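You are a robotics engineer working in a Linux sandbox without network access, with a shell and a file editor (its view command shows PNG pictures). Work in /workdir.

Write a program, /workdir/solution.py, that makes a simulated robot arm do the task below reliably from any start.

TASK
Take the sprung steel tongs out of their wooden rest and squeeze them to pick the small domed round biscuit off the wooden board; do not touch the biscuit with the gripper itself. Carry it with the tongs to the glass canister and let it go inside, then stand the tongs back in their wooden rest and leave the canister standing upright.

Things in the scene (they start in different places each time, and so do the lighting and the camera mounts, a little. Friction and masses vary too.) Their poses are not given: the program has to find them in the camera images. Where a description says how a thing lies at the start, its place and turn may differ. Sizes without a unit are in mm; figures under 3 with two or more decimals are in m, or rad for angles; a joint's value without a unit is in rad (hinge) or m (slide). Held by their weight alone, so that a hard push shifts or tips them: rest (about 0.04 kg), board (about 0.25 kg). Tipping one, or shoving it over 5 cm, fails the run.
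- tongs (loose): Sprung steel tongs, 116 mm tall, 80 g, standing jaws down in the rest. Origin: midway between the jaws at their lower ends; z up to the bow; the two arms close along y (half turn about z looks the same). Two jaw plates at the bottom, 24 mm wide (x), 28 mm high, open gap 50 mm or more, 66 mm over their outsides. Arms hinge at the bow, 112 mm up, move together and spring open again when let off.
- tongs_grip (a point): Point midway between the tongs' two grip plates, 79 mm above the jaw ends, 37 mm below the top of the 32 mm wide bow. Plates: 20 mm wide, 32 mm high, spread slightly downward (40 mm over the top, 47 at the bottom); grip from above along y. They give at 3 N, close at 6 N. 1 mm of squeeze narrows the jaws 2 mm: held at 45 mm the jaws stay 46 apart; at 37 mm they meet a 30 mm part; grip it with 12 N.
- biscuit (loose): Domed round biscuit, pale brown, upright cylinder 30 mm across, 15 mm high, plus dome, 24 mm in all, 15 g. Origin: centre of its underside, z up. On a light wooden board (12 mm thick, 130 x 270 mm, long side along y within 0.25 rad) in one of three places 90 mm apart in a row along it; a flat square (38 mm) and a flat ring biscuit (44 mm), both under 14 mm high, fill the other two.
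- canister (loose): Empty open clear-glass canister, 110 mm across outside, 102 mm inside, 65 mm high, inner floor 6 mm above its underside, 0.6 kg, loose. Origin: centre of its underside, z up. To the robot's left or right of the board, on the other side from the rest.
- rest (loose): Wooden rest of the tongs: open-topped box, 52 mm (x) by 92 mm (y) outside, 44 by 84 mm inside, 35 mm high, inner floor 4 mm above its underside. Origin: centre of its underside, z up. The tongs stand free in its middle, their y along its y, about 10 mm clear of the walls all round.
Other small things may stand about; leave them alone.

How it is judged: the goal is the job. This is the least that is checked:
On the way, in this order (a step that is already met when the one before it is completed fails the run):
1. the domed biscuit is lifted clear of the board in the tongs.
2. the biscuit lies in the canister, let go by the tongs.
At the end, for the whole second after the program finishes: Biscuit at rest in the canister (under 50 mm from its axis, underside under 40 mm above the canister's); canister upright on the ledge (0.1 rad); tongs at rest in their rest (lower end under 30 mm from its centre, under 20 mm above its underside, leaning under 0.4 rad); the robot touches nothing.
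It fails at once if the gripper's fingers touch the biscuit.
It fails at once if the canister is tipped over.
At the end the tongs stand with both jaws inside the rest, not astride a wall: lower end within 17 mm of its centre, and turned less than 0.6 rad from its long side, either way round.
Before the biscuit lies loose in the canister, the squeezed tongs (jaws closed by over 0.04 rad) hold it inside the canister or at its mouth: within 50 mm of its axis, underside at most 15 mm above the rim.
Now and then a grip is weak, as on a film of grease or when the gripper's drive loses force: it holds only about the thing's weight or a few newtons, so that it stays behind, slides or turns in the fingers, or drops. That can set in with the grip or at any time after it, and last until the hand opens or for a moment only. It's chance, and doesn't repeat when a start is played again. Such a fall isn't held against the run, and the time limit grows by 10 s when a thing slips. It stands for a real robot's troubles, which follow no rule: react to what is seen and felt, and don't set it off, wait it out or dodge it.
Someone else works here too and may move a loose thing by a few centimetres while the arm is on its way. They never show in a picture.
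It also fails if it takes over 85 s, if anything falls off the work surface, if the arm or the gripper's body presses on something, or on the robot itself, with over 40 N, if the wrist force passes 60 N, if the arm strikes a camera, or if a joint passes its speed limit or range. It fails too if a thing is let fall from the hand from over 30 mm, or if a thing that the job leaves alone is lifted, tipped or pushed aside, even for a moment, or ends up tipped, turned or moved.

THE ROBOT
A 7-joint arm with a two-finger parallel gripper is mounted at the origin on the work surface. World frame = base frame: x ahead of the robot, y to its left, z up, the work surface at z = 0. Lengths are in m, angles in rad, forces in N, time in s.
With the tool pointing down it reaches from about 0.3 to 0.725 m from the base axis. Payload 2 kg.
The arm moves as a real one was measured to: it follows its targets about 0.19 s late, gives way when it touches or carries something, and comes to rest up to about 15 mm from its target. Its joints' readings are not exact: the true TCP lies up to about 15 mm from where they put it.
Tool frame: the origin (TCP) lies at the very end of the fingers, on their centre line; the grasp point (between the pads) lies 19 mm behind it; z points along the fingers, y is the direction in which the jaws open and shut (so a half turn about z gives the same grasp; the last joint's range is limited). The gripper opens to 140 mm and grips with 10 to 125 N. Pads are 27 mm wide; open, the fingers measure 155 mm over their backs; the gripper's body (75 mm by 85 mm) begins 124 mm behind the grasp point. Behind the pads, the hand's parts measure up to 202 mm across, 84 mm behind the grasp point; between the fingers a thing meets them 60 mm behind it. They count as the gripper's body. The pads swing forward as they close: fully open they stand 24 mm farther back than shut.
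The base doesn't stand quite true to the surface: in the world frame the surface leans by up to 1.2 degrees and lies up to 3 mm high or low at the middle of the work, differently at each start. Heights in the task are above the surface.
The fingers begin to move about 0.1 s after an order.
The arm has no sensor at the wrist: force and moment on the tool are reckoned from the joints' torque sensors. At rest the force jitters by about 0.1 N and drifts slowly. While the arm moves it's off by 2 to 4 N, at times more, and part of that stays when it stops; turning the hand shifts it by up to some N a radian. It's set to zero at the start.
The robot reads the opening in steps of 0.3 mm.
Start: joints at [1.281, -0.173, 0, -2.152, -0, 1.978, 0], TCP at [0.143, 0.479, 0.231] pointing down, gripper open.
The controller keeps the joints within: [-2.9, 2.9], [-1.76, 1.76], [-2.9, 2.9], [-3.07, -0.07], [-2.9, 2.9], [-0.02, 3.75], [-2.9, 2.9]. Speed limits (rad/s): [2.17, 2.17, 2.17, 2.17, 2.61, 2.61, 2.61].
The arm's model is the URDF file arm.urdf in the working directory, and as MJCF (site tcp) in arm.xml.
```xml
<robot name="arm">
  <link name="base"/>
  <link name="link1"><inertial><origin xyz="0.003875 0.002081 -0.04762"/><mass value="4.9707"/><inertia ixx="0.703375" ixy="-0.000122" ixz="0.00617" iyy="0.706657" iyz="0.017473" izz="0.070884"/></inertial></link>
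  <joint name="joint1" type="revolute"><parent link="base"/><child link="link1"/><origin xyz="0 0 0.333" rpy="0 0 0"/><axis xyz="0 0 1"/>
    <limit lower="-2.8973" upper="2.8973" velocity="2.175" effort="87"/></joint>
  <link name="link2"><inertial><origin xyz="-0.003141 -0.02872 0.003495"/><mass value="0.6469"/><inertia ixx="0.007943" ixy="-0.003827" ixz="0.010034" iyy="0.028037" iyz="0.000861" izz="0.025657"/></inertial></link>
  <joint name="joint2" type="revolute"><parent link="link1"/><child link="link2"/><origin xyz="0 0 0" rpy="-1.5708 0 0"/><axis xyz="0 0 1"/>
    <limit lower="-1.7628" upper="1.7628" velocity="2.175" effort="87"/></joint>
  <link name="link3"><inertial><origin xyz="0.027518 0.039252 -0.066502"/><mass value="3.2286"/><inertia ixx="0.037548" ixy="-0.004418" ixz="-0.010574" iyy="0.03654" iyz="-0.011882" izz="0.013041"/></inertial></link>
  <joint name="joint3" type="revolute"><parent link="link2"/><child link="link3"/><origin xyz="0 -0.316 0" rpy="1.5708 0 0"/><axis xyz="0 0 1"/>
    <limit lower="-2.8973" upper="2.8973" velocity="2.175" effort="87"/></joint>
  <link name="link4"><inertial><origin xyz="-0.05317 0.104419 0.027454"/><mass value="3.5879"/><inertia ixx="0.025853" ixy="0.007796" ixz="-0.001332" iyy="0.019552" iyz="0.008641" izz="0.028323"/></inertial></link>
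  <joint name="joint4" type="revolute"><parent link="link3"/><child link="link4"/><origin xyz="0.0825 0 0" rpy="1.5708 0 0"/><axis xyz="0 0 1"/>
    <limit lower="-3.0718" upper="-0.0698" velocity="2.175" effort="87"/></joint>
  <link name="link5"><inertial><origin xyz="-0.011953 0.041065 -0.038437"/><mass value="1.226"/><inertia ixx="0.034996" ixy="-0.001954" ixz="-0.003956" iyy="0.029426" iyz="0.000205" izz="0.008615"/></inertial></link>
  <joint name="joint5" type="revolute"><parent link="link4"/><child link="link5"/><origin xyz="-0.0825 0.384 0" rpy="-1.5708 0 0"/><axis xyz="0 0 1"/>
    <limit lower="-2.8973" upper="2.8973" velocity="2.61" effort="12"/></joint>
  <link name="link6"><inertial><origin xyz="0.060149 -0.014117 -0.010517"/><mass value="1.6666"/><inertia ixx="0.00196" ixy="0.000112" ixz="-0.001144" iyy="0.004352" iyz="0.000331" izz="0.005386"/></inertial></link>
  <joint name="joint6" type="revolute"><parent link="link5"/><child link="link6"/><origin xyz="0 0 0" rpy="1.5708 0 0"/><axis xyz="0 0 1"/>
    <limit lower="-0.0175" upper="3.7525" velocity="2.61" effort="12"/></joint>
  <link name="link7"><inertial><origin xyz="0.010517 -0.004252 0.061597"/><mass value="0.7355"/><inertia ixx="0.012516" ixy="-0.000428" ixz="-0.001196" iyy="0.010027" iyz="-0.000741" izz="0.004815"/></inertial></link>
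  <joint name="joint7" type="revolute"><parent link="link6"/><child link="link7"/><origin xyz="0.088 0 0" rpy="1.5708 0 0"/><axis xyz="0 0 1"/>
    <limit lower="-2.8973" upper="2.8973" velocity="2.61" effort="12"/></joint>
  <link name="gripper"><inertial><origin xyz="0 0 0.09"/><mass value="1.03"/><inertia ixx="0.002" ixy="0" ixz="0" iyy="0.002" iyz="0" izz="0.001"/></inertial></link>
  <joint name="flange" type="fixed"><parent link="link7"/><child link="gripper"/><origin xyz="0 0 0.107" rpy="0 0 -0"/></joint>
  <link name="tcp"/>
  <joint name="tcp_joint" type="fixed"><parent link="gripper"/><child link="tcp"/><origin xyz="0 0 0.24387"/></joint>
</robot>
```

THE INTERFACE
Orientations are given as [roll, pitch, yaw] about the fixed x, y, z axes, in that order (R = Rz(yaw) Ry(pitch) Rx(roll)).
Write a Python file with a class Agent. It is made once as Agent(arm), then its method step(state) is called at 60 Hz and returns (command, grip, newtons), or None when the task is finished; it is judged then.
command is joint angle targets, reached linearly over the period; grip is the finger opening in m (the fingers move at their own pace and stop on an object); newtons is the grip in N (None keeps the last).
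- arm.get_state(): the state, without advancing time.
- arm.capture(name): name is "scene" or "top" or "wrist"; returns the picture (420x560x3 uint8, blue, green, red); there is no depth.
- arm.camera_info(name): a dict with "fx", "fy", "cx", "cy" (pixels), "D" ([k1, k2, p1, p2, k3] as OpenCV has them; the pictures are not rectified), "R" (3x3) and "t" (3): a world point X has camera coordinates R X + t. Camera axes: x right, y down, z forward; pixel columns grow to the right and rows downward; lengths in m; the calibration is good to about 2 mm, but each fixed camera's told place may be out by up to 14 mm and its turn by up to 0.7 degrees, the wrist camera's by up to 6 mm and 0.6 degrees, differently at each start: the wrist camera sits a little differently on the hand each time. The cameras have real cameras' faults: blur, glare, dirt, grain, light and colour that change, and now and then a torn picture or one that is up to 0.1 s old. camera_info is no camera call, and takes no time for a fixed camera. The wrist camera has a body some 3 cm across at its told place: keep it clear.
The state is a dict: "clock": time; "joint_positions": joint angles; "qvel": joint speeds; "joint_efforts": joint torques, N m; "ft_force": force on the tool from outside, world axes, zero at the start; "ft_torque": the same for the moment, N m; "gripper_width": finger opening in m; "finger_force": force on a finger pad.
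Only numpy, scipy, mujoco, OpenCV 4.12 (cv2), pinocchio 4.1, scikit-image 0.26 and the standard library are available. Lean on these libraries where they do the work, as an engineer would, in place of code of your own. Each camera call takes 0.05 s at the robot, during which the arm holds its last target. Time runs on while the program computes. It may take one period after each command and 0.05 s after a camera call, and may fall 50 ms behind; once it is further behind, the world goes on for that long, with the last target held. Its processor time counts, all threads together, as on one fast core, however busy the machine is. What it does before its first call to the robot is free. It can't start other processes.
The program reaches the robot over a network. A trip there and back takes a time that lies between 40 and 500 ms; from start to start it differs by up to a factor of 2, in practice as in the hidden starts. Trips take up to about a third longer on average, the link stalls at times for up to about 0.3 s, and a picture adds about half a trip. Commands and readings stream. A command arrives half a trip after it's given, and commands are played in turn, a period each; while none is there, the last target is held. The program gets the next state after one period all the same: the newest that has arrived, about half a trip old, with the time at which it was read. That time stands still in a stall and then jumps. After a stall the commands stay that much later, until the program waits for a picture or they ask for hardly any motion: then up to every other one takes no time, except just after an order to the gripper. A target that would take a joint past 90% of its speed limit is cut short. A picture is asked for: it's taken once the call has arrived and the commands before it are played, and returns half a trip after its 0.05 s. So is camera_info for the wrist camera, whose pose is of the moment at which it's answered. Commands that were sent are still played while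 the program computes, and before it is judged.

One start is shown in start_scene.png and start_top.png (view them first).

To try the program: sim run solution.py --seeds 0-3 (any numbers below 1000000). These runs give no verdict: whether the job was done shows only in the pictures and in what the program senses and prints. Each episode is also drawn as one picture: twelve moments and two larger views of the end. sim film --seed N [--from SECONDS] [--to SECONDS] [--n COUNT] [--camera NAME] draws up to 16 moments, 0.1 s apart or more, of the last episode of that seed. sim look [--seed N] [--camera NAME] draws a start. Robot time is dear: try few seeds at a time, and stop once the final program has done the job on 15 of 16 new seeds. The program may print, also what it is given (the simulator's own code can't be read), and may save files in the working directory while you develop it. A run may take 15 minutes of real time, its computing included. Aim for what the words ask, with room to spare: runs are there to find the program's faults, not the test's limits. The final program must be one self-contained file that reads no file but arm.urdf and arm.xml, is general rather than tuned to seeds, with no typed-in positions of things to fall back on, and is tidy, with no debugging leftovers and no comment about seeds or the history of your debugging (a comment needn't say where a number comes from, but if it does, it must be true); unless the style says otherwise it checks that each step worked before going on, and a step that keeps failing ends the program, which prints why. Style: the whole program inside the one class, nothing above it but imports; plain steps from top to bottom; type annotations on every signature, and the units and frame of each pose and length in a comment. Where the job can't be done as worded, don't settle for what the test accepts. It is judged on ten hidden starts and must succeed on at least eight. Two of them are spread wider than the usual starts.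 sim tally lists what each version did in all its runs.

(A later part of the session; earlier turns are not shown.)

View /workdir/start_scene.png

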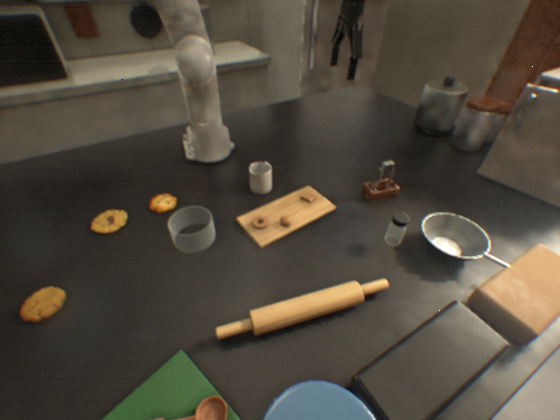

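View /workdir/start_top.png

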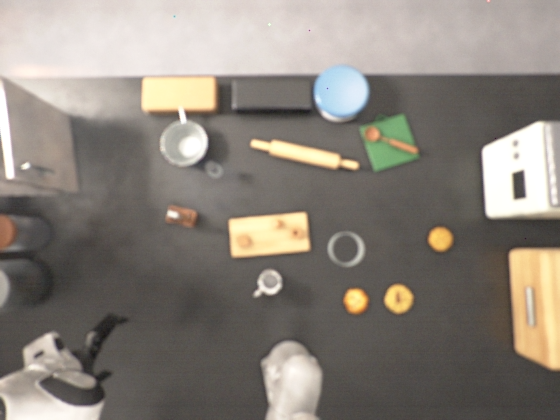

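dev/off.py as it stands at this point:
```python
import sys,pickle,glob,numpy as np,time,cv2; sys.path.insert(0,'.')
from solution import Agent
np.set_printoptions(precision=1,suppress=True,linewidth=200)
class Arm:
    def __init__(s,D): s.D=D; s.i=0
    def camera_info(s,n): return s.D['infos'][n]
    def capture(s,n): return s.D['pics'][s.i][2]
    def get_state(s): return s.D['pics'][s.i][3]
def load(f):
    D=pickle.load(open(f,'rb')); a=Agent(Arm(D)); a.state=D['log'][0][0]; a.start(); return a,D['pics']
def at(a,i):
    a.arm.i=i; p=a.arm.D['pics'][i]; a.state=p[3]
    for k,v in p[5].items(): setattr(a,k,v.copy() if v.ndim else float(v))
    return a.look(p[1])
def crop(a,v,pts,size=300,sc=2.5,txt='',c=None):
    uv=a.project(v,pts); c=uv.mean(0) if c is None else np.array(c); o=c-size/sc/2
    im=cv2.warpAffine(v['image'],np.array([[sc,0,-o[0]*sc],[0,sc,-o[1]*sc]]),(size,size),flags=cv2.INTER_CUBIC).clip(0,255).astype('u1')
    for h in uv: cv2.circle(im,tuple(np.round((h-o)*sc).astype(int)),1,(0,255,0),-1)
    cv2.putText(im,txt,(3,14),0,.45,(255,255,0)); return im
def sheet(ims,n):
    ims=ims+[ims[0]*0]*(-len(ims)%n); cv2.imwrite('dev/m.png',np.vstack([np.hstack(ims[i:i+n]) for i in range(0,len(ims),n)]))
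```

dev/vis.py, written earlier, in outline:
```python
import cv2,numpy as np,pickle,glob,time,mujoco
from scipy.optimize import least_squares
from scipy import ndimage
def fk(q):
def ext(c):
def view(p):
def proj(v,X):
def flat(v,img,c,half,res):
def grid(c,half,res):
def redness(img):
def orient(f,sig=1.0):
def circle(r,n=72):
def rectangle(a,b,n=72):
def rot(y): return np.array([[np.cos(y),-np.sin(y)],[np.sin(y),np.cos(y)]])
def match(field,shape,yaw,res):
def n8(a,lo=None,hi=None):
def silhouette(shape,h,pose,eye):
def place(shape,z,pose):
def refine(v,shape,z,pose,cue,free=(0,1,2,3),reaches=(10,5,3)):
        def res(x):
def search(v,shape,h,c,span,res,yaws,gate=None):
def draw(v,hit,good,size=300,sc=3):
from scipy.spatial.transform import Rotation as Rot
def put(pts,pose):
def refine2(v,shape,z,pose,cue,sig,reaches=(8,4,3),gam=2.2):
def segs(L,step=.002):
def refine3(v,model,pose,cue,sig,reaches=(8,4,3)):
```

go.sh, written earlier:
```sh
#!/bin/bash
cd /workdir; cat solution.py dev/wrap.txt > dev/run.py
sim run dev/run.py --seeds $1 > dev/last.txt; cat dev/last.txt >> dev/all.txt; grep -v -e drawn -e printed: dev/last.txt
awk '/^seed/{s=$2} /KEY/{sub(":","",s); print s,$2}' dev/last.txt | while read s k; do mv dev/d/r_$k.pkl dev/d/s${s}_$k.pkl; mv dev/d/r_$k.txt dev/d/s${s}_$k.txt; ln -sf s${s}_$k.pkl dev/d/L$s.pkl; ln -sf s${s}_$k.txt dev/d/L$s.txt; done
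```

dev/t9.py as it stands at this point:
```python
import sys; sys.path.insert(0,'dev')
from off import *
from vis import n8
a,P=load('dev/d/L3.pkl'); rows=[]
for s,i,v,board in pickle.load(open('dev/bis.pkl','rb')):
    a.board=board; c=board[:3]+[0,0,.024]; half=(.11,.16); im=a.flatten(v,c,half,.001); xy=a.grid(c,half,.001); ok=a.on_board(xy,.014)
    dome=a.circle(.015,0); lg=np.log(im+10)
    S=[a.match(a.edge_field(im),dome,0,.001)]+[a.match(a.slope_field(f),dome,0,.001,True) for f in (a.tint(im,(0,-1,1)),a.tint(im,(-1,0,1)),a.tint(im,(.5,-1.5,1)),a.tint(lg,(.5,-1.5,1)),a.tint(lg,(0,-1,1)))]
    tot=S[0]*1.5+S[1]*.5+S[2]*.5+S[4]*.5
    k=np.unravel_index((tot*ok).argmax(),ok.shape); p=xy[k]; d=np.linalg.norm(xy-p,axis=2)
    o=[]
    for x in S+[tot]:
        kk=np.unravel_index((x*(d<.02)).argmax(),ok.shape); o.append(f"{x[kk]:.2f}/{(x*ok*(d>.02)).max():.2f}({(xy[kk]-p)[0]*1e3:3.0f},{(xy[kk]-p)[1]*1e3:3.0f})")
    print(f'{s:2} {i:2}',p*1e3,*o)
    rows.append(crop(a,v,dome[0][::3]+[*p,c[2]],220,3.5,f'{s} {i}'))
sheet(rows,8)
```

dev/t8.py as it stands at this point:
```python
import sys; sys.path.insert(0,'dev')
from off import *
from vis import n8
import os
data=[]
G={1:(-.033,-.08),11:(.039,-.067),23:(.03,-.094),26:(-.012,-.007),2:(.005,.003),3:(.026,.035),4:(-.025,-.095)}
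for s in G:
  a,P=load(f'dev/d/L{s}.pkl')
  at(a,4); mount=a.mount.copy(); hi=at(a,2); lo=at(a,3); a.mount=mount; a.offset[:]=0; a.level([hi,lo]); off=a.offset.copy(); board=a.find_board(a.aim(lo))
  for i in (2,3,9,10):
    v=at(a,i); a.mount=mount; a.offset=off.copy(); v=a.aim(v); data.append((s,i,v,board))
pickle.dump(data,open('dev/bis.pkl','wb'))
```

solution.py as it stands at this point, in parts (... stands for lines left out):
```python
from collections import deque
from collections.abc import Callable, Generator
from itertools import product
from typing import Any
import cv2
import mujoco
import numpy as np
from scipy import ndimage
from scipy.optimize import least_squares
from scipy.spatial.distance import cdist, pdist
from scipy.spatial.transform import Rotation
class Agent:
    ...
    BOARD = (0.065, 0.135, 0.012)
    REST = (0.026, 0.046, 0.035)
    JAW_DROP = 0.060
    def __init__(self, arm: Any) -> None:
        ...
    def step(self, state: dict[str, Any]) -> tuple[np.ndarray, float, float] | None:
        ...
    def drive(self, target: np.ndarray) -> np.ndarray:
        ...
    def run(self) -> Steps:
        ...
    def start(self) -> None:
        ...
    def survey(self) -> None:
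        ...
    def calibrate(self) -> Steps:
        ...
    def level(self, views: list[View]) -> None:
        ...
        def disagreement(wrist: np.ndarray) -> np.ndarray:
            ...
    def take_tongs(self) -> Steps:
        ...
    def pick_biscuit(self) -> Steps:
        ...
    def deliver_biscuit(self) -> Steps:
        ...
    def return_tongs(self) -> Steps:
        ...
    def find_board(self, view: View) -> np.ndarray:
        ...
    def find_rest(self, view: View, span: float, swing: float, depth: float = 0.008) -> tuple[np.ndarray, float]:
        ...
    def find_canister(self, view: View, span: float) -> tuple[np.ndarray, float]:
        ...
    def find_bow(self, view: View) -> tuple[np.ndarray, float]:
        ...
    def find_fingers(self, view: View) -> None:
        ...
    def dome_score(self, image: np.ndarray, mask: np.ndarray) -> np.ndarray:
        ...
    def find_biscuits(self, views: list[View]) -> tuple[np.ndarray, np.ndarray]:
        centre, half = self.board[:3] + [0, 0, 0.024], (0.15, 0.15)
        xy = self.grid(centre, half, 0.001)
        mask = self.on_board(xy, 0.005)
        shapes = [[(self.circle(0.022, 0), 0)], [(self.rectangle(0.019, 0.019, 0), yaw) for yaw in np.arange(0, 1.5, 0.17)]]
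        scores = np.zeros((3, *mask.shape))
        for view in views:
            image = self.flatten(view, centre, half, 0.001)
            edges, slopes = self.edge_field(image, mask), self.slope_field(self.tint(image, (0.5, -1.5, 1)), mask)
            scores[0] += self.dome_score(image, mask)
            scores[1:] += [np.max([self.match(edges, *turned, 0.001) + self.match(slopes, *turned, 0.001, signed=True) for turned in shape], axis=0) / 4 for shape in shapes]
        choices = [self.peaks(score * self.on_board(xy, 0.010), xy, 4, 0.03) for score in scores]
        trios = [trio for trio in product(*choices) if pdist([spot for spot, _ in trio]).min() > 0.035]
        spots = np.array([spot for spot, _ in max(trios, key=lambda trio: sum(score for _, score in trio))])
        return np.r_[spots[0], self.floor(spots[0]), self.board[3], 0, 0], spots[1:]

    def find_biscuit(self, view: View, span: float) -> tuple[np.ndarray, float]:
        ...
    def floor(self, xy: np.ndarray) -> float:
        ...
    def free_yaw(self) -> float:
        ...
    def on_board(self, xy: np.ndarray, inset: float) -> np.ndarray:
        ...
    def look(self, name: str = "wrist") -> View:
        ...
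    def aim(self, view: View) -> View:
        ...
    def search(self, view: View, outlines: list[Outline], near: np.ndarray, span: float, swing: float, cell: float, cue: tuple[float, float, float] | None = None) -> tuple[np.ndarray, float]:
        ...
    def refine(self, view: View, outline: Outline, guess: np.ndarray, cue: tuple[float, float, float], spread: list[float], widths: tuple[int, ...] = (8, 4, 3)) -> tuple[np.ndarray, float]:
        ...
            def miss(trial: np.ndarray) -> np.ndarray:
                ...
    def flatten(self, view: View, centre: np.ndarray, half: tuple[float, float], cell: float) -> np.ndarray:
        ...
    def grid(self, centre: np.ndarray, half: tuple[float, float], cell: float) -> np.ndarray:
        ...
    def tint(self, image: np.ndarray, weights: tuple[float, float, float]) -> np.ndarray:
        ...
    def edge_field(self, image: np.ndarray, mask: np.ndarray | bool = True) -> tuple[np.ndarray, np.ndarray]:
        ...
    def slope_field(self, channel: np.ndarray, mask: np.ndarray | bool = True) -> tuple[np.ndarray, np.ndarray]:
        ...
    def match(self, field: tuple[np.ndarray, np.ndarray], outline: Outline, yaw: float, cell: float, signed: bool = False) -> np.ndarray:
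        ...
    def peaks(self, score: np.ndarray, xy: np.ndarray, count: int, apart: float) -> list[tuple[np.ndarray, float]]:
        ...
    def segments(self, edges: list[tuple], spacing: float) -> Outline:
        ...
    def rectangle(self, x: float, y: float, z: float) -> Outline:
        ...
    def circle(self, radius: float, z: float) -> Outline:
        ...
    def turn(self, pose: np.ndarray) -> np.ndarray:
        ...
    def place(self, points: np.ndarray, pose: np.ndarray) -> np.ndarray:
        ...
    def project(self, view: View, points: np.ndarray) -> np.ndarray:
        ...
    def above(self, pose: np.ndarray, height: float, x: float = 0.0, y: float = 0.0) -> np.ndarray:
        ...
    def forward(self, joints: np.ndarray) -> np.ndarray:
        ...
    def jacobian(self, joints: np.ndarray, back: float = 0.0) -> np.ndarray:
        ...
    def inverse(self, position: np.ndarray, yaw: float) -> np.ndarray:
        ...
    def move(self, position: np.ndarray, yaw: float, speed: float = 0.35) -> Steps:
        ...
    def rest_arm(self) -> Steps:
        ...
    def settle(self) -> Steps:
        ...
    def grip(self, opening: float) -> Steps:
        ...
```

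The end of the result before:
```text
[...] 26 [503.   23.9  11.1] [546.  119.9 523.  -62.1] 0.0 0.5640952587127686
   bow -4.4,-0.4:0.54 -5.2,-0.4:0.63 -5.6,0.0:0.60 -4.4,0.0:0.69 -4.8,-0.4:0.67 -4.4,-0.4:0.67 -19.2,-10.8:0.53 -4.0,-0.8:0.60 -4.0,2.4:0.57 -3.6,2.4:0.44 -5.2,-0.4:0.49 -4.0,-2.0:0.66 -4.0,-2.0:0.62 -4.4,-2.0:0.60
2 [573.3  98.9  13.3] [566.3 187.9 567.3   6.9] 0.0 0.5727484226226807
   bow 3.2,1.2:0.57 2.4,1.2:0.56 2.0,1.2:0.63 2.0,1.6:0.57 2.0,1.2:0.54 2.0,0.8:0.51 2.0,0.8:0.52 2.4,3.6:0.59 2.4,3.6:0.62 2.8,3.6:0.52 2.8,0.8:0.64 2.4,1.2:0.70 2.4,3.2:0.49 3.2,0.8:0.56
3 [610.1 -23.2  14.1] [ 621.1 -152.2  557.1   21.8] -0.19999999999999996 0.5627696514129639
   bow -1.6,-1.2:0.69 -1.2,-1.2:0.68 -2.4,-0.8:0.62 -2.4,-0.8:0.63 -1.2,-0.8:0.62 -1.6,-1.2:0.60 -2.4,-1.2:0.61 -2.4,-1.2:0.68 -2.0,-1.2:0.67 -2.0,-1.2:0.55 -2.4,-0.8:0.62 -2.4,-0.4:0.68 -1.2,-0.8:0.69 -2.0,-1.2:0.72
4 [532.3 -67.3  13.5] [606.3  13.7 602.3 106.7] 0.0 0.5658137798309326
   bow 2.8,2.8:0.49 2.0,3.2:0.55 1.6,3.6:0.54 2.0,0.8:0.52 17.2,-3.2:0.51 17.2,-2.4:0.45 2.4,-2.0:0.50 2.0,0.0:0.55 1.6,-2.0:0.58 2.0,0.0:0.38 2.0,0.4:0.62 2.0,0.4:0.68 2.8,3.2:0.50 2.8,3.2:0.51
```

```bash
cd /workdir; cat > dev/t12.py <<'E'
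import sys; sys.path.insert(0,'dev')
from off import *
from itertools import permutations
np.set_printoptions(precision=2)
a,P=load('dev/d/L3.pkl')
G={1:[(489,-45),(593,85),(538,18)],11:[(532,13),(491,66),(483,169)],23:[(541,-35),(518,44),(519,133)],26:[(503,24),(546,120),(523,-62)],2:[(573,99),(566,188),(567,7)],3:[(610,-23),(621,-152),(557,22)],4:[(532,-67),(606,14),(602,107)]}
for s,i,v,board in pickle.load(open('dev/bis.pkl','rb')):
    if i>3: continue
    a.board=board; c=board[:3]+[0,0,.024]; half=(.15,.15); im=a.flatten(v,c,half,.001); xy=a.grid(c,half,.001); m=a.on_board(xy,.005)
    E=a.edge_field(im,m); S=a.slope_field(a.tint(im,(0,-1,1)),m); R=a.slope_field(im[...,2].copy(),m)
    ring=(a.match(E,a.circle(.022,0),0,.001)+a.match(S,a.circle(.022,0),0,.001,True)+a.match(E,a.circle(.008,0),0,.001)-a.match(R,a.circle(.008,0),0,.001,True))/4
    sq=a.rectangle(.019,.019,0); square=np.max([a.match(E,sq,y,.001)+a.match(S,sq,y,.001,True) for y in np.arange(0,1.5,.17)],0)/2-np.abs(a.match(E,a.circle(.008,0),0,.001))/2
    M=np.array([[x[np.linalg.norm(xy-np.array(g)/1e3,axis=2)<.012].max() for g in G[s]] for x in (a.dome_score(im,m)*2,ring,square)])
    t=sorted(M[[0,1,2],p].sum() for p in permutations(range(3)))
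    print(s,i,*M,round(np.trace(M),2),np.round(t[-2:],2))
E
python dev/t12.py
```

```text
1 2 [0.81 0.42 0.33] [0.17 0.54 0.23] [0.19 0.29 0.58] 1.92 [1.33 1.92]
1 3 [0.79 0.36 0.35] [0.16 0.36 0.2 ] [0.18 0.21 0.55] 1.7 [1.2 1.7]
11 2 [0.84 0.38 0.3 ] [0.3  0.69 0.2 ] [0.41 0.33 0.52] 2.06 [1.4  2.06]
11 3 [0.71 0.38 0.32] [0.24 0.66 0.21] [0.35 0.28 0.52] 1.9 [1.33 1.9 ]
23 2 [0.53 0.49 0.48] [0.44 0.49 0.33] [0.49 0.47 0.42] 1.43 [1.43 1.45]
23 3 [0.74 0.53 0.45] [0.24 0.55 0.28] [0.38 0.38 0.35] 1.65 [1.4  1.65]
26 2 [0.7  0.39 0.44] [0.14 0.73 0.26] [0.13 0.23 0.71] 2.13 [1.29 2.13]
26 3 [0.64 0.41 0.37] [0.18 0.46 0.23] [0.12 0.2  0.73] 1.83 [1.32 1.83]
2 2 [0.61 0.37 0.37] [0.07 0.66 0.2 ] [0.05 0.17 0.6 ] 1.87 [1.08 1.87]
2 3 [0.59 0.33 0.44] [0.05 0.58 0.2 ] [0.06 0.17 0.62] 1.78 [1.08 1.78]
3 2 [0.94 0.43 0.37] [0.24 0.78 0.22] [0.21 0.31 0.58] 2.3 [1.47 2.3 ]
3 3 [0.96 0.44 0.44] [0.21 0.75 0.21] [0.18 0.29 0.58] 2.29 [1.46 2.29]
4 2 [0.68 0.3  0.32] [0.23 0.77 0.21] [0.31 0.33 0.57] 2.02 [1.39 2.02]
4 3 [0.77 0.33 0.35] [0.21 0.83 0.19] [0.3  0.29 0.63] 2.23 [1.48 2.23]
```

```bash
cd /workdir; python - <<'E'
import sys; sys.path.insert(0,'dev')
from off import *
from vis import n8
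a,P=load('dev/d/L3.pkl'); ims=[]
for s,i,v,board in pickle.load(open('dev/bis.pkl','rb')):
    if i>3 or s!=23: continue
    a.board=board; c=board[:3]+[0,0,.024]; half=(.08,.15); im=a.flatten(v,c,half,.001); xy=a.grid(c,half,.001); m=a.on_board(xy,.005)
    E=a.edge_field(im,m); S=a.slope_field(a.tint(im,(0,-1,1)),m); R=a.slope_field(im[...,2].copy(),m)
    ring=(a.match(E,a.circle(.022,0),0,.001)+a.match(S,a.circle(.022,0),0,.001,True)+a.match(E,a.circle(.008,0),0,.001)-a.match(R,a.circle(.008,0),0,.001,True))/4
    sq=a.rectangle(.019,.019,0); square=np.max([a.match(E,sq,y,.001)+a.match(S,sq,y,.001,True) for y in np.arange(0,1.5,.17)],0)/2-np.abs(a.match(E,a.circle(.008,0),0,.001))/2
    ims+=[im.astype('u1'),n8(a.dome_score(im,m)*2,0,.8),n8(ring,0,.8),n8(square,0,.8)]
    print([[(np.round(p*1e3),round(q,2)) for p,q in a.peaks(x,xy,3,.03)] for x in (a.dome_score(im,m)*2,ring,square)])
sheet([cv2.resize(i,None,fx=1.5,fy=1.5) for i in ims],4)
E
```

View /workdir/dev/m.png

```text
[[(array([543., -44.]), 0.53), (array([521.,  43.]), 0.49), (array([519., 133.]), 0.48)], [(array([516.,  53.]), 0.49), (array([541., -34.]), 0.44), (array([526., 122.]), 0.33)], [(array([542., -39.]), 0.49), (array([519.,  45.]), 0.47), (array([529., 134.]), 0.42)]]
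[[(array([542., -36.]), 0.74), (array([520.,  41.]), 0.53), (array([518., 133.]), 0.45)], [(array([516.,  53.]), 0.55), (array([525., 122.]), 0.3), (array([544.,  10.]), 0.28)], [(array([508.,  45.]), 0.38), (array([547., -35.]), 0.38), (array([529., 134.]), 0.35)]]
```

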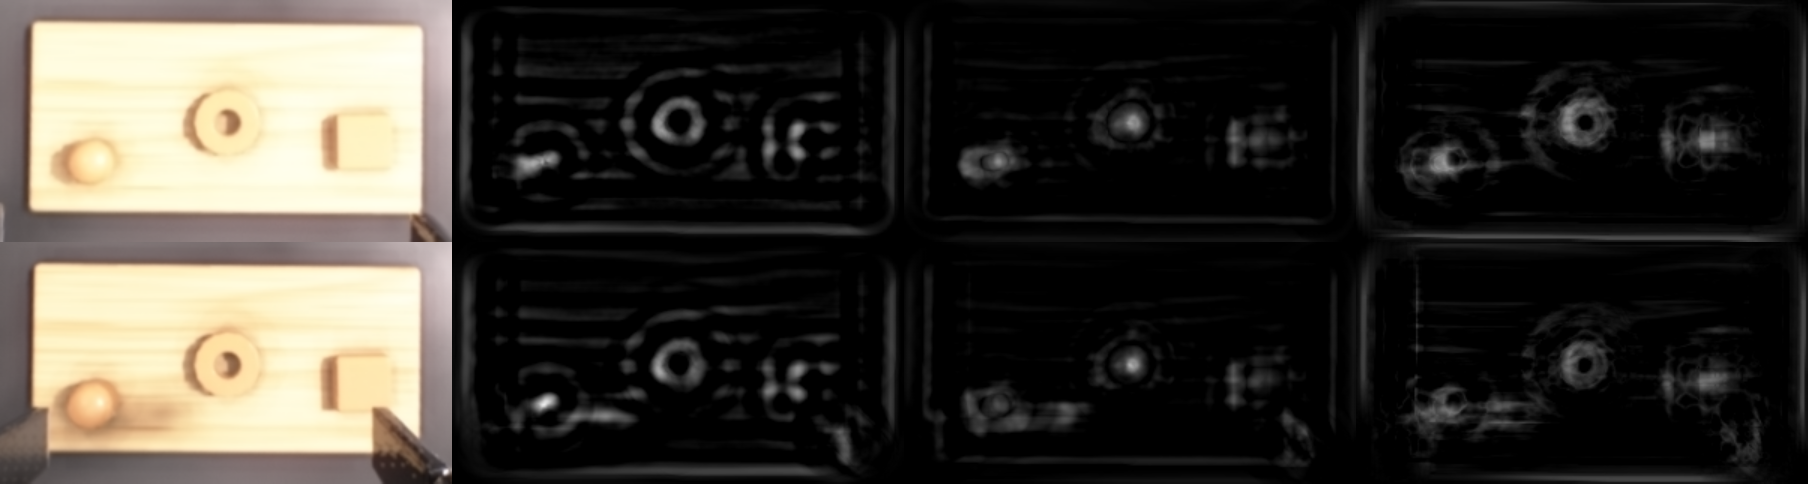

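```bash
cd /workdir; cat > dev/t12.py <<'E'
import sys; sys.path.insert(0,'dev')
from off import *
from itertools import permutations
np.set_printoptions(precision=2)
a,P=load('dev/d/L3.pkl')
G={1:[(490,-44.5),(593,85),(538,18)],11:[(533,12),(491,66),(483,169)],23:[(541,-35),(516,53),(529,136)],26:[(503,23.5),(546,120),(523,-62)],2:[(573.5,99),(566,188),(567,7)],3:[(610.5,-24),(621,-152),(557,22)],4:[(533,-69),(606,14),(602,107)]}
data=pickle.load(open('dev/bis.pkl','rb'))
for pc,k in ((50,4),(80,2),(90,1.5),(95,1),(95,2)):
  def ef(image,mask=True):
        image = cv2.GaussianBlur(image, (0, 0), 1.0); gx, gy = cv2.Sobel(image, -1, 0, 1), cv2.Sobel(image, -1, 1, 0)
        xx, yy, xy = (q.sum(2) for q in (gx * gx, gy * gy, gx * gy)); scale = mask / (xx + yy + k*k/5 * np.percentile((xx + yy)[mask],pc) + 1e-3)
        return (xx - yy) * scale, 2 * xy * scale
  def sf(channel,mask=True):
        channel = cv2.GaussianBlur(channel, (0, 0), 1.2); gx, gy = cv2.Sobel(channel, -1, 0, 1), cv2.Sobel(channel, -1, 1, 0); size = np.hypot(gx, gy)
        scale = mask / np.hypot(size, k * np.percentile(size[mask],pc) + 1e-3); return -gx * scale, -gy * scale
  a.edge_field,a.slope_field=ef,sf; mar=[]; err=[]; near=[]
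  for s,i,v,board in data:
    a.board=board; c=board[:3]+[0,0,.024]; half=(.13,.15); im=a.flatten(v,c,half,.001); xy=a.grid(c,half,.001); m=a.on_board(xy,.005)
    D=a.dome_score(im,m)*2; d=np.linalg.norm(xy-np.array(G[s][0])/1e3,axis=2); err.append(d.ravel()[(D*(d<.05)).argmax()]*1e3); near.append(D[d<.004].max()/D[(d>.008)&(d<.05)].max())
    if i>3: continue
    E=a.edge_field(im,m); S=a.slope_field(a.tint(im,(0,-1,1)),m); R=a.slope_field(im[...,2].copy(),m)
    ring=(a.match(E,a.circle(.022,0),0,.001)+a.match(S,a.circle(.022,0),0,.001,True)+a.match(E,a.circle(.008,0),0,.001)-a.match(R,a.circle(.008,0),0,.001,True))/4
    sq=a.rectangle(.019,.019,0); square=np.max([a.match(E,sq,y,.001)+a.match(S,sq,y,.001,True) for y in np.arange(0,1.5,.17)],0)/2-np.abs(a.match(E,a.circle(.008,0),0,.001))/2
    M=np.array([[x[np.linalg.norm(xy-np.array(g)/1e3,axis=2)<.02].max() for g in G[s]] for x in (D,ring,square)])
    mar.append(np.trace(M)/max(M[[0,1,2],p].sum() for p in permutations(range(3)) if p[0]!=0))
  print(pc,k,'\n id',np.array(mar),'\n err',np.round(err).astype(int),'\n near',np.round(near,1))
E
python dev/t12.py
```

```text
50 4 
 id [1.68 1.61 1.45 1.4  0.99 1.2  1.65 1.39 1.73 1.66 1.65 1.59 1.44 1.5 ] 
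 err [0 1 2 1 2 1 2 1 9 1 3 2 0 1 1 4 1 1 2 1 1 1 2 2 2 1 2 1] 
 near [2.8 3.3 2.2 2.4 1.3 1.4 1.3 2.  1.  1.8 1.1 1.7 2.2 2.5 2.  1.3 3.6 3.1 2.6 2.4 3.3 3.9 3.3 2.2 2.3 2.8 2.8 2.7]
80 2 
 id [1.66 1.62 1.42 1.38 1.03 1.21 1.61 1.37 1.68 1.63 1.6  1.5  1.45 1.48] 
 err [ 0  1  2  1  1  1  2  1  9  1 15  2  0  2  1  4  1  1  2  2  0  1  2  2  2  1  2  1] 
 near [3.  3.1 2.1 2.4 1.4 1.4 1.4 2.  0.9 2.4 1.  1.6 2.3 2.7 2.1 1.3 3.3 3.  2.7 2.4 3.3 3.8 3.2 2.2 2.4 2.9 2.6 2.7]
90 1.5 
 id [1.64 1.62 1.41 1.39 1.02 1.2  1.56 1.35 1.65 1.61 1.53 1.42 1.45 1.46] 
 err [ 0  1  2  1  1  1  3  1 12  1 15  2  0  2  1  3  1  1  2  2  0  1  2  2  2  1  2  1] 
 near [3.  3.2 2.1 2.3 1.4 1.5 1.4 1.9 0.8 2.7 0.9 1.5 2.6 2.9 2.1 1.1 3.2 2.8 2.7 2.3 3.4 3.6 3.1 2.2 2.5 2.9 2.4 2.7]
95 1 
 id [1.67 1.63 1.41 1.4  1.   1.2  1.57 1.36 1.63 1.6  1.52 1.4  1.49 1.48] 
 err [ 0  1  2  1  1  1  3  1 12  1 15  2  0  1  1  3  1  1  2  2  0  1  2  2  2  1  2  1] 
 near [3.2 3.1 2.1 2.4 1.4 1.5 1.4 1.9 0.6 2.6 0.8 1.6 2.6 3.  2.1 1.1 3.  2.6 2.7 2.3 3.4 3.4 3.1 2.2 2.5 2.9 2.4 2.7]
95 2 
 id [1.66 1.65 1.4  1.33 1.05 1.12 1.52 1.33 1.54 1.53 1.36 1.26 1.39 1.36] 
 err [ 1  1  2  2  1  1  3  2 12  1 15  2  0  2  1 31  0  1  2  1  0  1  2  2  2  1  1  1] 
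 near [3.3 3.5 2.1 2.1 1.4 1.7 1.6 1.8 0.5 2.7 0.7 1.3 2.5 3.  2.  0.8 2.8 2.  2.4 2.3 2.9 2.7 3.4 1.9 2.4 2.8 2.2 2.5]
```

```bash
cd /workdir; python - <<'E'
exec(open('dev/ed.py').read())
i=s.index("        shapes = [[(self.circle(0.022"); j=s.index("        choices = [")
s=s[:i]+'''        ring, hole, square = self.circle(0.022, 0), self.circle(0.008, 0), self.rectangle(0.019, 0.019, 0)
        scores = np.zeros((3, *mask.shape))
        for view in views:
            image = self.flatten(view, centre, half, 0.001)
            edges = self.edge_field(image, mask)
            redder, brighter = (self.slope_field(self.tint(image, cue), mask) for cue in ((0, -1, 1), (0, 0, 1)))
            holes = self.match(edges, hole, 0, 0.001)
            scores[0] += 2 * self.dome_score(image, mask)
            scores[1] += (self.match(edges, ring, 0, 0.001) + self.match(redder, ring, 0, 0.001, signed=True) + holes - self.match(brighter, hole, 0, 0.001, signed=True)) / 4
            scores[2] += (np.max([self.match(edges, square, yaw, 0.001) + self.match(redder, square, yaw, 0.001, signed=True) for yaw in np.arange(0, 1.5, 0.17)], axis=0) - np.abs(holes)) / 2
'''+s[j:]
save()
E
cat > dev/brief.sh <<'E'
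for s in $@; do echo == $s; grep -v -e search -e refine -e find_board -e find_fingers dev/d/L$s.txt | tr -s ' ' | sed 's/ -\?0\. -\?0\. \?\]/]/' | cut -c1-110; done
E
dev/go.sh 5-10; bash dev/brief.sh 5 6 7 8 9 10
```

```text
seed 5: ran (51.1 s, 2.33 s of it while the program computed)
  peaks (forces smoothed over 0.04 s; joint_speed as a share of its limit): {'wrist_N': 3.78, 'joint_speed': 0.41}
    KEY 21723140457
seed 6: ran (49.86 s, 2.34 s of it while the program computed)
  peaks (forces smoothed over 0.04 s; joint_speed as a share of its limit): {'wrist_N': 3.83, 'joint_speed': 0.4}
    KEY 21723149127
seed 7: ran (51.89 s, 2.32 s of it while the program computed)
  peaks (forces smoothed over 0.04 s; joint_speed as a share of its limit): {'wrist_N': 3.18, 'joint_speed': 0.38}
    KEY 21723179189
seed 8: ran (54.27 s, 2.37 s of it while the program computed)
  peaks (forces smoothed over 0.04 s; joint_speed as a share of its limit): {'wrist_N': 2.94, 'joint_speed': 0.39}; upsets: ['canister was moved 16 mm at 30.3 s']
    KEY 21723182632
seed 9: ran (51.94 s, 2.19 s of it while the program computed)
  peaks (forces smoothed over 0.04 s; joint_speed as a share of its limit): {'wrist_N': 3.19, 'joint_speed': 0.43}; upsets: ['canister was moved 22 mm at 28.0 s']
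    KEY 21781144520
seed 10: ran (53.93 s, 2.27 s of it while the program computed)
  peaks (forces smoothed over 0.04 s; joint_speed as a share of its limit): {'wrist_N': 3.57, 'joint_speed': 0.46}
    KEY 21782194559
6 run
== 5
 6.7 p3 find_biscuits [480.3 32.9 10.9 141.3] [[ 498.3 -141.1]
 [ 499.3 -50.1]]
 9.8 p4 find_rest [ 393.8 -225.4 -2.3 -201.] 0.84
 11.5 p5 find_rest [ 393.8 -225. -2.5 -201.3] 0.78
 13.6 p5 settle 0.6 s [ 0.2 -1.2 1.1] F [ 2.7 -2. 0.2]
 13.6 p6 find_rest [ 394.2 -224.6 -3.5 -201.] 0.78
 16.0 p6 grip (0.02,) 35.2 11.6 F [ 2.6 -1.4 2. ]
 16.0 p7 find_bow [ -0.8 0.4 -55. 0.] 0.68
 18.0 p8 find_bow [ -0.8 0.4 -55. 0.] 0.67
 20.3 p9 find_biscuit [479.3 32.9 10.9 141.3] 0.35
 23.2 p9 settle 1.9 s [ 1.5 -0.5 0.8] F [ 2.6 -0.7 -0.7]
 23.2 p10 find_bow [ -1.6 -1.2 -55. 0.] 0.56
 23.2 p10 find_biscuit [479.3 32.9 10.9 141.3] 0.24
 25.5 p10 settle 1.4 s [-1.3 0. 0.6] F [ 2.5 -1.8 -1. ]
 26.8 p11 grip (0.02,) 36.1 14.1 F [ 2.3 -1.3 -0.1]
 26.8 p12 find_bow [ -1.2 -1.6 -55. 0.] 0.54
 28.8 p13 find_bow [ -1.6 -2. -55. 0.] 0.57
 30.9 p14 find_canister [531.7 240.5 2.9 0.] 0.6
 32.6 p14 settle 1.1 s [ 0.3 -0.3 -1.5] F [ 2.4 -1.9 0.3]
 32.6 p15 find_canister [531.4 241.1 3.1 0.] 0.54
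 34.6 p15 settle 0.6 s [0.1 0.4 1.8] F [ 2.7 -1.1 -0. ]
 35.9 p16 grip (0.044,) 44.1 3.1 F [ 2.3 -1.1 0.1]
 41.0 p19 find_rest [ 393.6 -225.4 -2.5 -204.7] 0.77
 44.0 p19 settle 1.9 s [ 1.7 -0.1 1.1] F [ 2.3 -1.4 -1.6]
 44.0 p20 find_rest [ 393.4 -225.5 -2.2 -208.1] 0.71
 45.9 p20 settle 0.6 s [-1.2 0.2 1.3] F [ 3.5 -2. 0.6]
 47.5 p20 grip (0.11,) 110.1 0.0 F [ 3. -1.9 0.4]
== 6
 5.5 p3 find_biscuits [469.5 55.2 18.8 217.4] [[440.5 224.2]
 [442.5 128.2]]
 8.6 p4 find_rest [ 453.1 367.1 10.2 -123.2] 0.7
 10.2 p5 find_rest [ 453.2 367.2 9.9 -121.4] 0.74
 12.1 p5 settle 0.5 s [ 0.2 -0.7 1.2] F [-0.1 -3.5 0.7]
 12.1 p6 find_rest [ 453.1 367.6 9.9 -121.9] 0.83
 14.3 p6 grip (0.02,) 34.9 11.8 F [ 0.6 -4.4 1.9]
 14.3 p7 find_bow [ -0.4 -0.4 -55. 0.] 0.61
 16.4 p8 find_bow [ -0.4 -2.8 -55. 0.] 0.63
 18.9 p9 find_biscuit [471.5 56.2 18.8 217.4] 0.4
 20.8 p9 settle 1.0 s [ 0.2 -0.7 -1.8] F [ 0.4 -2.9 0.8]
 20.8 p10 find_bow [ -1.6 -3.2 -55. 0.] 0.56
 20.8 p10 find_biscuit [471.5 55.2 18.8 217.4] 0.31
 22.2 p10 settle 0.6 s [-0.5 1.1 1.2] F [ 0.3 -1.4 0.5]
 23.3 p11 grip (0.02,) 35.8 14.2 F [-0. -1.8 0.5]
 23.3 p12 find_bow [ -0.8 -4. -55. 0.] 0.58
 25.1 p13 find_bow [ -1.2 0.4 -55. 0.] 0.57
 27.6 p14 find_canister [ 638.7 -198.3 4. 0.] 0.67
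 29.9 p14 settle 1.7 s [ 0.8 -1.4 1.9] F [ 0.7 -3.1 0.1]
 29.9 p15 find_canister [ 639.2 -198.2 4.1 -0.] 0.62
 32.8 p15 settle 1.5 s [-0.7 1. -2.8] F [ 1.2 -2.9 0.5]
 33.9 p16 grip (0.044,) 44.1 3.2 F [ 0.8 -3. 1. ]
 39.4 p19 find_rest [ 453.2 367.1 9.9 -125.4] 0.82
 42.2 p19 settle 1.8 s [ 2.4 -1.2 1.1] F [ 0.1 -2.6 -1.5]
 42.2 p20 find_rest [ 452.4 368.3 10. -120.4] 0.74
 44.6 p20 settle 1.1 s [-0.1 -0.5 1.7] F [ 0.7 -3.2 -0.4]
 46.3 p20 grip (0.11,) 110.1 0.0 F [ 1.1 -3.6 0.7]
== 7
 6.0 p3 find_biscuits [474.6 162.6 17. 276.9] [[577.6 -5.4]
 [549.6 84.6]]
 10.0 p4 find_rest [ 522.1 -359. 1.1 -239.2] 0.75
 11.8 p5 find_rest [ 522.5 -359.2 0.7 -239.3] 0.73
 13.9 p5 settle 0.6 s [0.9 0.6 1.1] F [-1. -2.3 1.3]
 13.9 p6 find_rest [ 522.7 -359. 0.3 -237.4] 0.84
 16.2 p6 grip (0.02,) 35.2 11.7 F [-1.5 -2.8 3. ]
 16.2 p7 find_bow [ -1.6 0.8 -55. 0.] 0.52
 18.1 p8 find_bow [ -2. -0.4 -55. 0.] 0.62
 21.3 p9 find_biscuit [473.6 163.6 17. 276.9] 0.4
 23.1 p9 settle 0.8 s [ 0.1 -0.6 -1.2] F [-0.6 -2.1 0.7]
 23.1 p10 find_bow [ -2. -0.8 -55. 0.] 0.66
 23.1 p10 find_biscuit [473.6 160.6 17. 276.9] 0.43
 25.4 p10 settle 1.4 s [ 0.5 -1.3 -0.3] F [-0. -0.9 1. ]
 26.5 p11 grip (0.02,) 36.1 13.9 F [-1.2 -1.3 1.3]
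 26.5 p12 find_bow [ -2. -0.8 -55. 0.] 0.62
 28.4 p13 find_bow [ -2. -0.8 -55. 0.] 0.6
 30.6 p14 find_canister [508.5 399.4 10.2 0.] 0.65
 32.0 p14 settle 0.7 s [-0.5 0. -1.3] F [-1.2 -1.9 0.4]
 32.0 p15 find_canister [508.6 399.6 10.5 0.] 0.65
 34.0 p15 settle 0.5 s [-0.9 -0.3 -0.4] F [-0.5 -3.2 0.5]
 35.1 p16 grip (0.044,) 44.1 3.1 F [-0.8 -3.3 0.3]
 41.2 p19 find_rest [ 522.4 -359.3 0.7 -239.4] 0.85
 44.2 p19 settle 1.8 s [ 2.5 -1.1 3.7] F [-0.8 -1.7 -1.2]
 44.2 p20 find_rest [ 522.6 -359.1 0.9 -238.9] 0.77
 46.6 p20 settle 1.2 s [-1. 0.6 1.3] F [-0.3 -2.8 0.1]
 48.4 p20 grip (0.11,) 110.1 0.0 F [-0.5 -2.2 0. ]
== 8
 6.4 p3 find_biscuits [ 595.7 63. 13.1 -268.5] [[592.7 149. ]
 [558.7 -23. ]]
 9.9 p4 find_rest [580.8 370.3 2.9 199.3] 0.85
 11.5 p5 find_rest [580.2 370.3 3.5 201.8] 0.81
 13.5 p5 settle 0.6 s [-0.8 0.8 1.2] F [-1. 3.5 0.4]
 13.5 p6 find_rest [580.2 370.6 3. 202.3] 0.86
 15.7 p6 grip (0.02,) 34.9 11.7 F [-1.6 4.5 2.6]
 15.7 p7 find_bow [ -0.4 -3.2 -55. 0.] 0.5
 17.6 p8 find_bow [ -0.4 -1.2 -55. 0.] 0.43
 20.0 p9 find_biscuit [ 594.7 64. 13.1 -268.5] 0.37
 23.1 p9 settle 2.1 s [ 0.9 -0.1 0.3] F [-1.6 6.3 -0.4]
 23.1 p10 find_bow [ -0.8 -2.4 -55. 0.] 0.58
 23.1 p10 find_biscuit [ 594.7 62. 13.1 -268.5] 0.28
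 25.4 p10 settle 1.5 s [-0.4 -1.4 0.1] F [-1.1 6.1 -0.4]
 26.6 p11 grip (0.02,) 36.1 14.2 F [-1.4 6.2 -0.4]
 26.6 p12 find_bow [ -0.4 -2.8 -55. 0.] 0.55
 28.4 p13 find_bow [ -0.4 -2.8 -55. 0.] 0.54
 31.2 p14 find_canister [ 450.6 -310.8 2.4 -0.] 0.77
 33.4 p14 settle 1.6 s [-0.9 -0.8 -0.3] F [-1.2 4.6 -1.5]
 33.4 p15 find_canister [ 450.4 -311. 2.3 -0.] 0.66
 36.4 p15 settle 1.6 s [0.7 0.6 0.4] F [-1.7 6. -0.9]
 37.5 p16 grip (0.044,) 44.1 3.1 F [-1.9 5.1 -1.5]
 43.4 p19 find_rest [580.3 369.9 3.5 200.4] 0.84
 46.2 p19 settle 1.8 s [ 2.5 -1.6 1.1] F [-1.8 4.3 -1.6]
 46.2 p20 find_rest [579.4 371.7 3.4 203.9] 0.75
 49.0 p20 settle 1.5 s [-1. -0.5 1.3] F [-2.1 3.9 0.7]
 50.9 p20 grip (0.11,) 110.1 0.0 F [-1.6 4.5 0.2]
== 9
 6.0 p3 find_biscuits [565.6 114.7 11.9 -97.9] [[573.6 183.7]
 [544.6 1.7]]
 9.5 p4 find_rest [ 622.2 -196.2 4.4 198.7] 0.79
 11.2 p5 find_rest [ 622.4 -196.6 4. 198.3] 0.74
 13.3 p5 settle 0.6 s [0.4 0.3 0.9] F [-2.1 -2.9 -1.1]
 13.3 p6 find_rest [ 622.5 -196.1 3.9 201.8] 0.88
 15.4 p6 grip (0.02,) 35.2 11.6 F [-2.3 -1.1 2.3]
 15.4 p7 find_bow [ 0. -2. -55. 0.] 0.59
 17.4 p8 find_bow [ 0.8 0. -55. 0.] 0.57
 19.8 p9 find_biscuit [565.6 115.7 11.9 -97.9] 0.37
 22.0 p9 settle 0.9 s [-0.3 -1.3 -0. ] F [-4.1 -0.3 -1.7]
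 22.0 p10 find_bow [ 0. -2.8 -55. 0.] 0.52
 22.0 p10 find_biscuit [565.6 114.7 11.9 -97.9] 0.22
 23.5 p10 settle 0.6 s [-0.9 -0.5 -0.9] F [-3.5 -0.2 -1. ]
 24.7 p11 grip (0.02,) 36.1 13.8 F [-3.3 -1.2 0.8]
 24.7 p12 find_bow [ 0. -2.8 -55. 0.] 0.57
 26.7 p13 find_bow [ -0.4 -2. -55. 0.] 0.53
 28.8 p14 find_canister [562.1 332.8 -0.7 -0.] 0.68
 31.1 p14 settle 1.6 s [-0.4 0.3 -0.4] F [-1.7 -0.8 -2.3]
 31.1 p15 find_canister [562.4 332.5 -0.9 -0.] 0.61
 34.3 p15 settle 1.8 s [ 0.6 -0. -0.2] F [-2.7 -2.6 -2.4]
 35.5 p16 grip (0.044,) 44.1 3.1 F [-3.3 -2.4 -2.9]
 40.9 p19 find_rest [ 622.3 -196.9 4. 197.3] 0.83
 43.9 p19 settle 1.9 s [2.3 1.6 0.9] F [-2. -2. -3.]
 43.9 p20 find_rest [ 621.9 -197.5 4.2 198.9] 0.71
 46.8 p20 settle 1.6 s [-0.9 0.2 1.1] F [-2.3 -1.9 0.2]
 48.5 p20 grip (0.11,) 110.1 0.0 F [-2.2 -1.8 -0.2]
== 10
 6.0 p3 find_biscuits [605. 22.1 13.3 548.8] [[583. 93.1]
 [564. 186.1]]
 9.4 p4 find_rest [ 612.9 380.3 6.3 -302.4] 0.82
 11.1 p5 find_rest [ 613.1 380.6 5.8 -302.8] 0.77
 13.8 p5 settle 1.3 s [-0.9 0.9 1.2] F [ 1.4 -0. 1.3]
 13.8 p6 find_rest [ 612.9 381.3 6.1 -302.] 0.86
 15.9 p6 grip (0.02,) 35.5 11.6 F [0.8 0.1 2. ]
 15.9 p7 find_bow [ 1.2 2.4 -55. 0.] 0.56
 17.8 p8 find_bow [ 0.4 2.8 -55. 0.] 0.55
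 20.4 p9 find_biscuit [605. 23.1 13.3 548.8] 0.31
 22.9 p9 settle 1.6 s [ 2.4 -1.1 2.8] F [-1.4 0.9 -1.8]
 22.9 p10 find_bow [ 0. 0. -55. 0.] 0.59
 22.9 p10 find_biscuit [605. 20.1 13.3 548.8] 0.28
 25.2 p10 settle 1.5 s [-0.7 -0.5 -2. ] F [-0.3 1.1 -0.7]
 26.3 p11 grip (0.02,) 36.1 12.1 F [-0.5 1.1 -0.3]
 26.3 p12 find_bow [ 0.4 -0.4 -55. 0.] 0.58
 28.3 p13 find_bow [ 0. -0.4 -55. 0.] 0.63
 31.1 p14 find_canister [ 454.1 -399.8 0.9 -0.] 0.74
 33.2 p14 settle 1.5 s [ 1.5 0.7 -0.2] F [-0.6 0.3 -1.2]
 33.2 p15 find_canister [ 454.3 -399.7 0.5 -0.] 0.69
 35.9 p15 settle 1.4 s [-1.3 -1.1 0.6] F [0.9 1.4 0.4]
 37.0 p16 grip (0.044,) 44.1 3.1 F [1.1 1.4 1.2]
 43.3 p19 find_rest [ 613. 380.5 5.8 -301.4] 0.85
 46.0 p19 settle 1.7 s [ 2.3 -1.4 1. ] F [-0.1 1.2 -2.4]
 46.0 p20 find_rest [ 612.3 382. 6.1 -301.6] 0.79
 48.7 p20 settle 1.4 s [-1.3 -0.8 1.3] F [0.6 0.3 0.1]
 50.3 p20 grip (0.11,) 110.1 0.0 F [ 1.7 0.6 -0.6]
```

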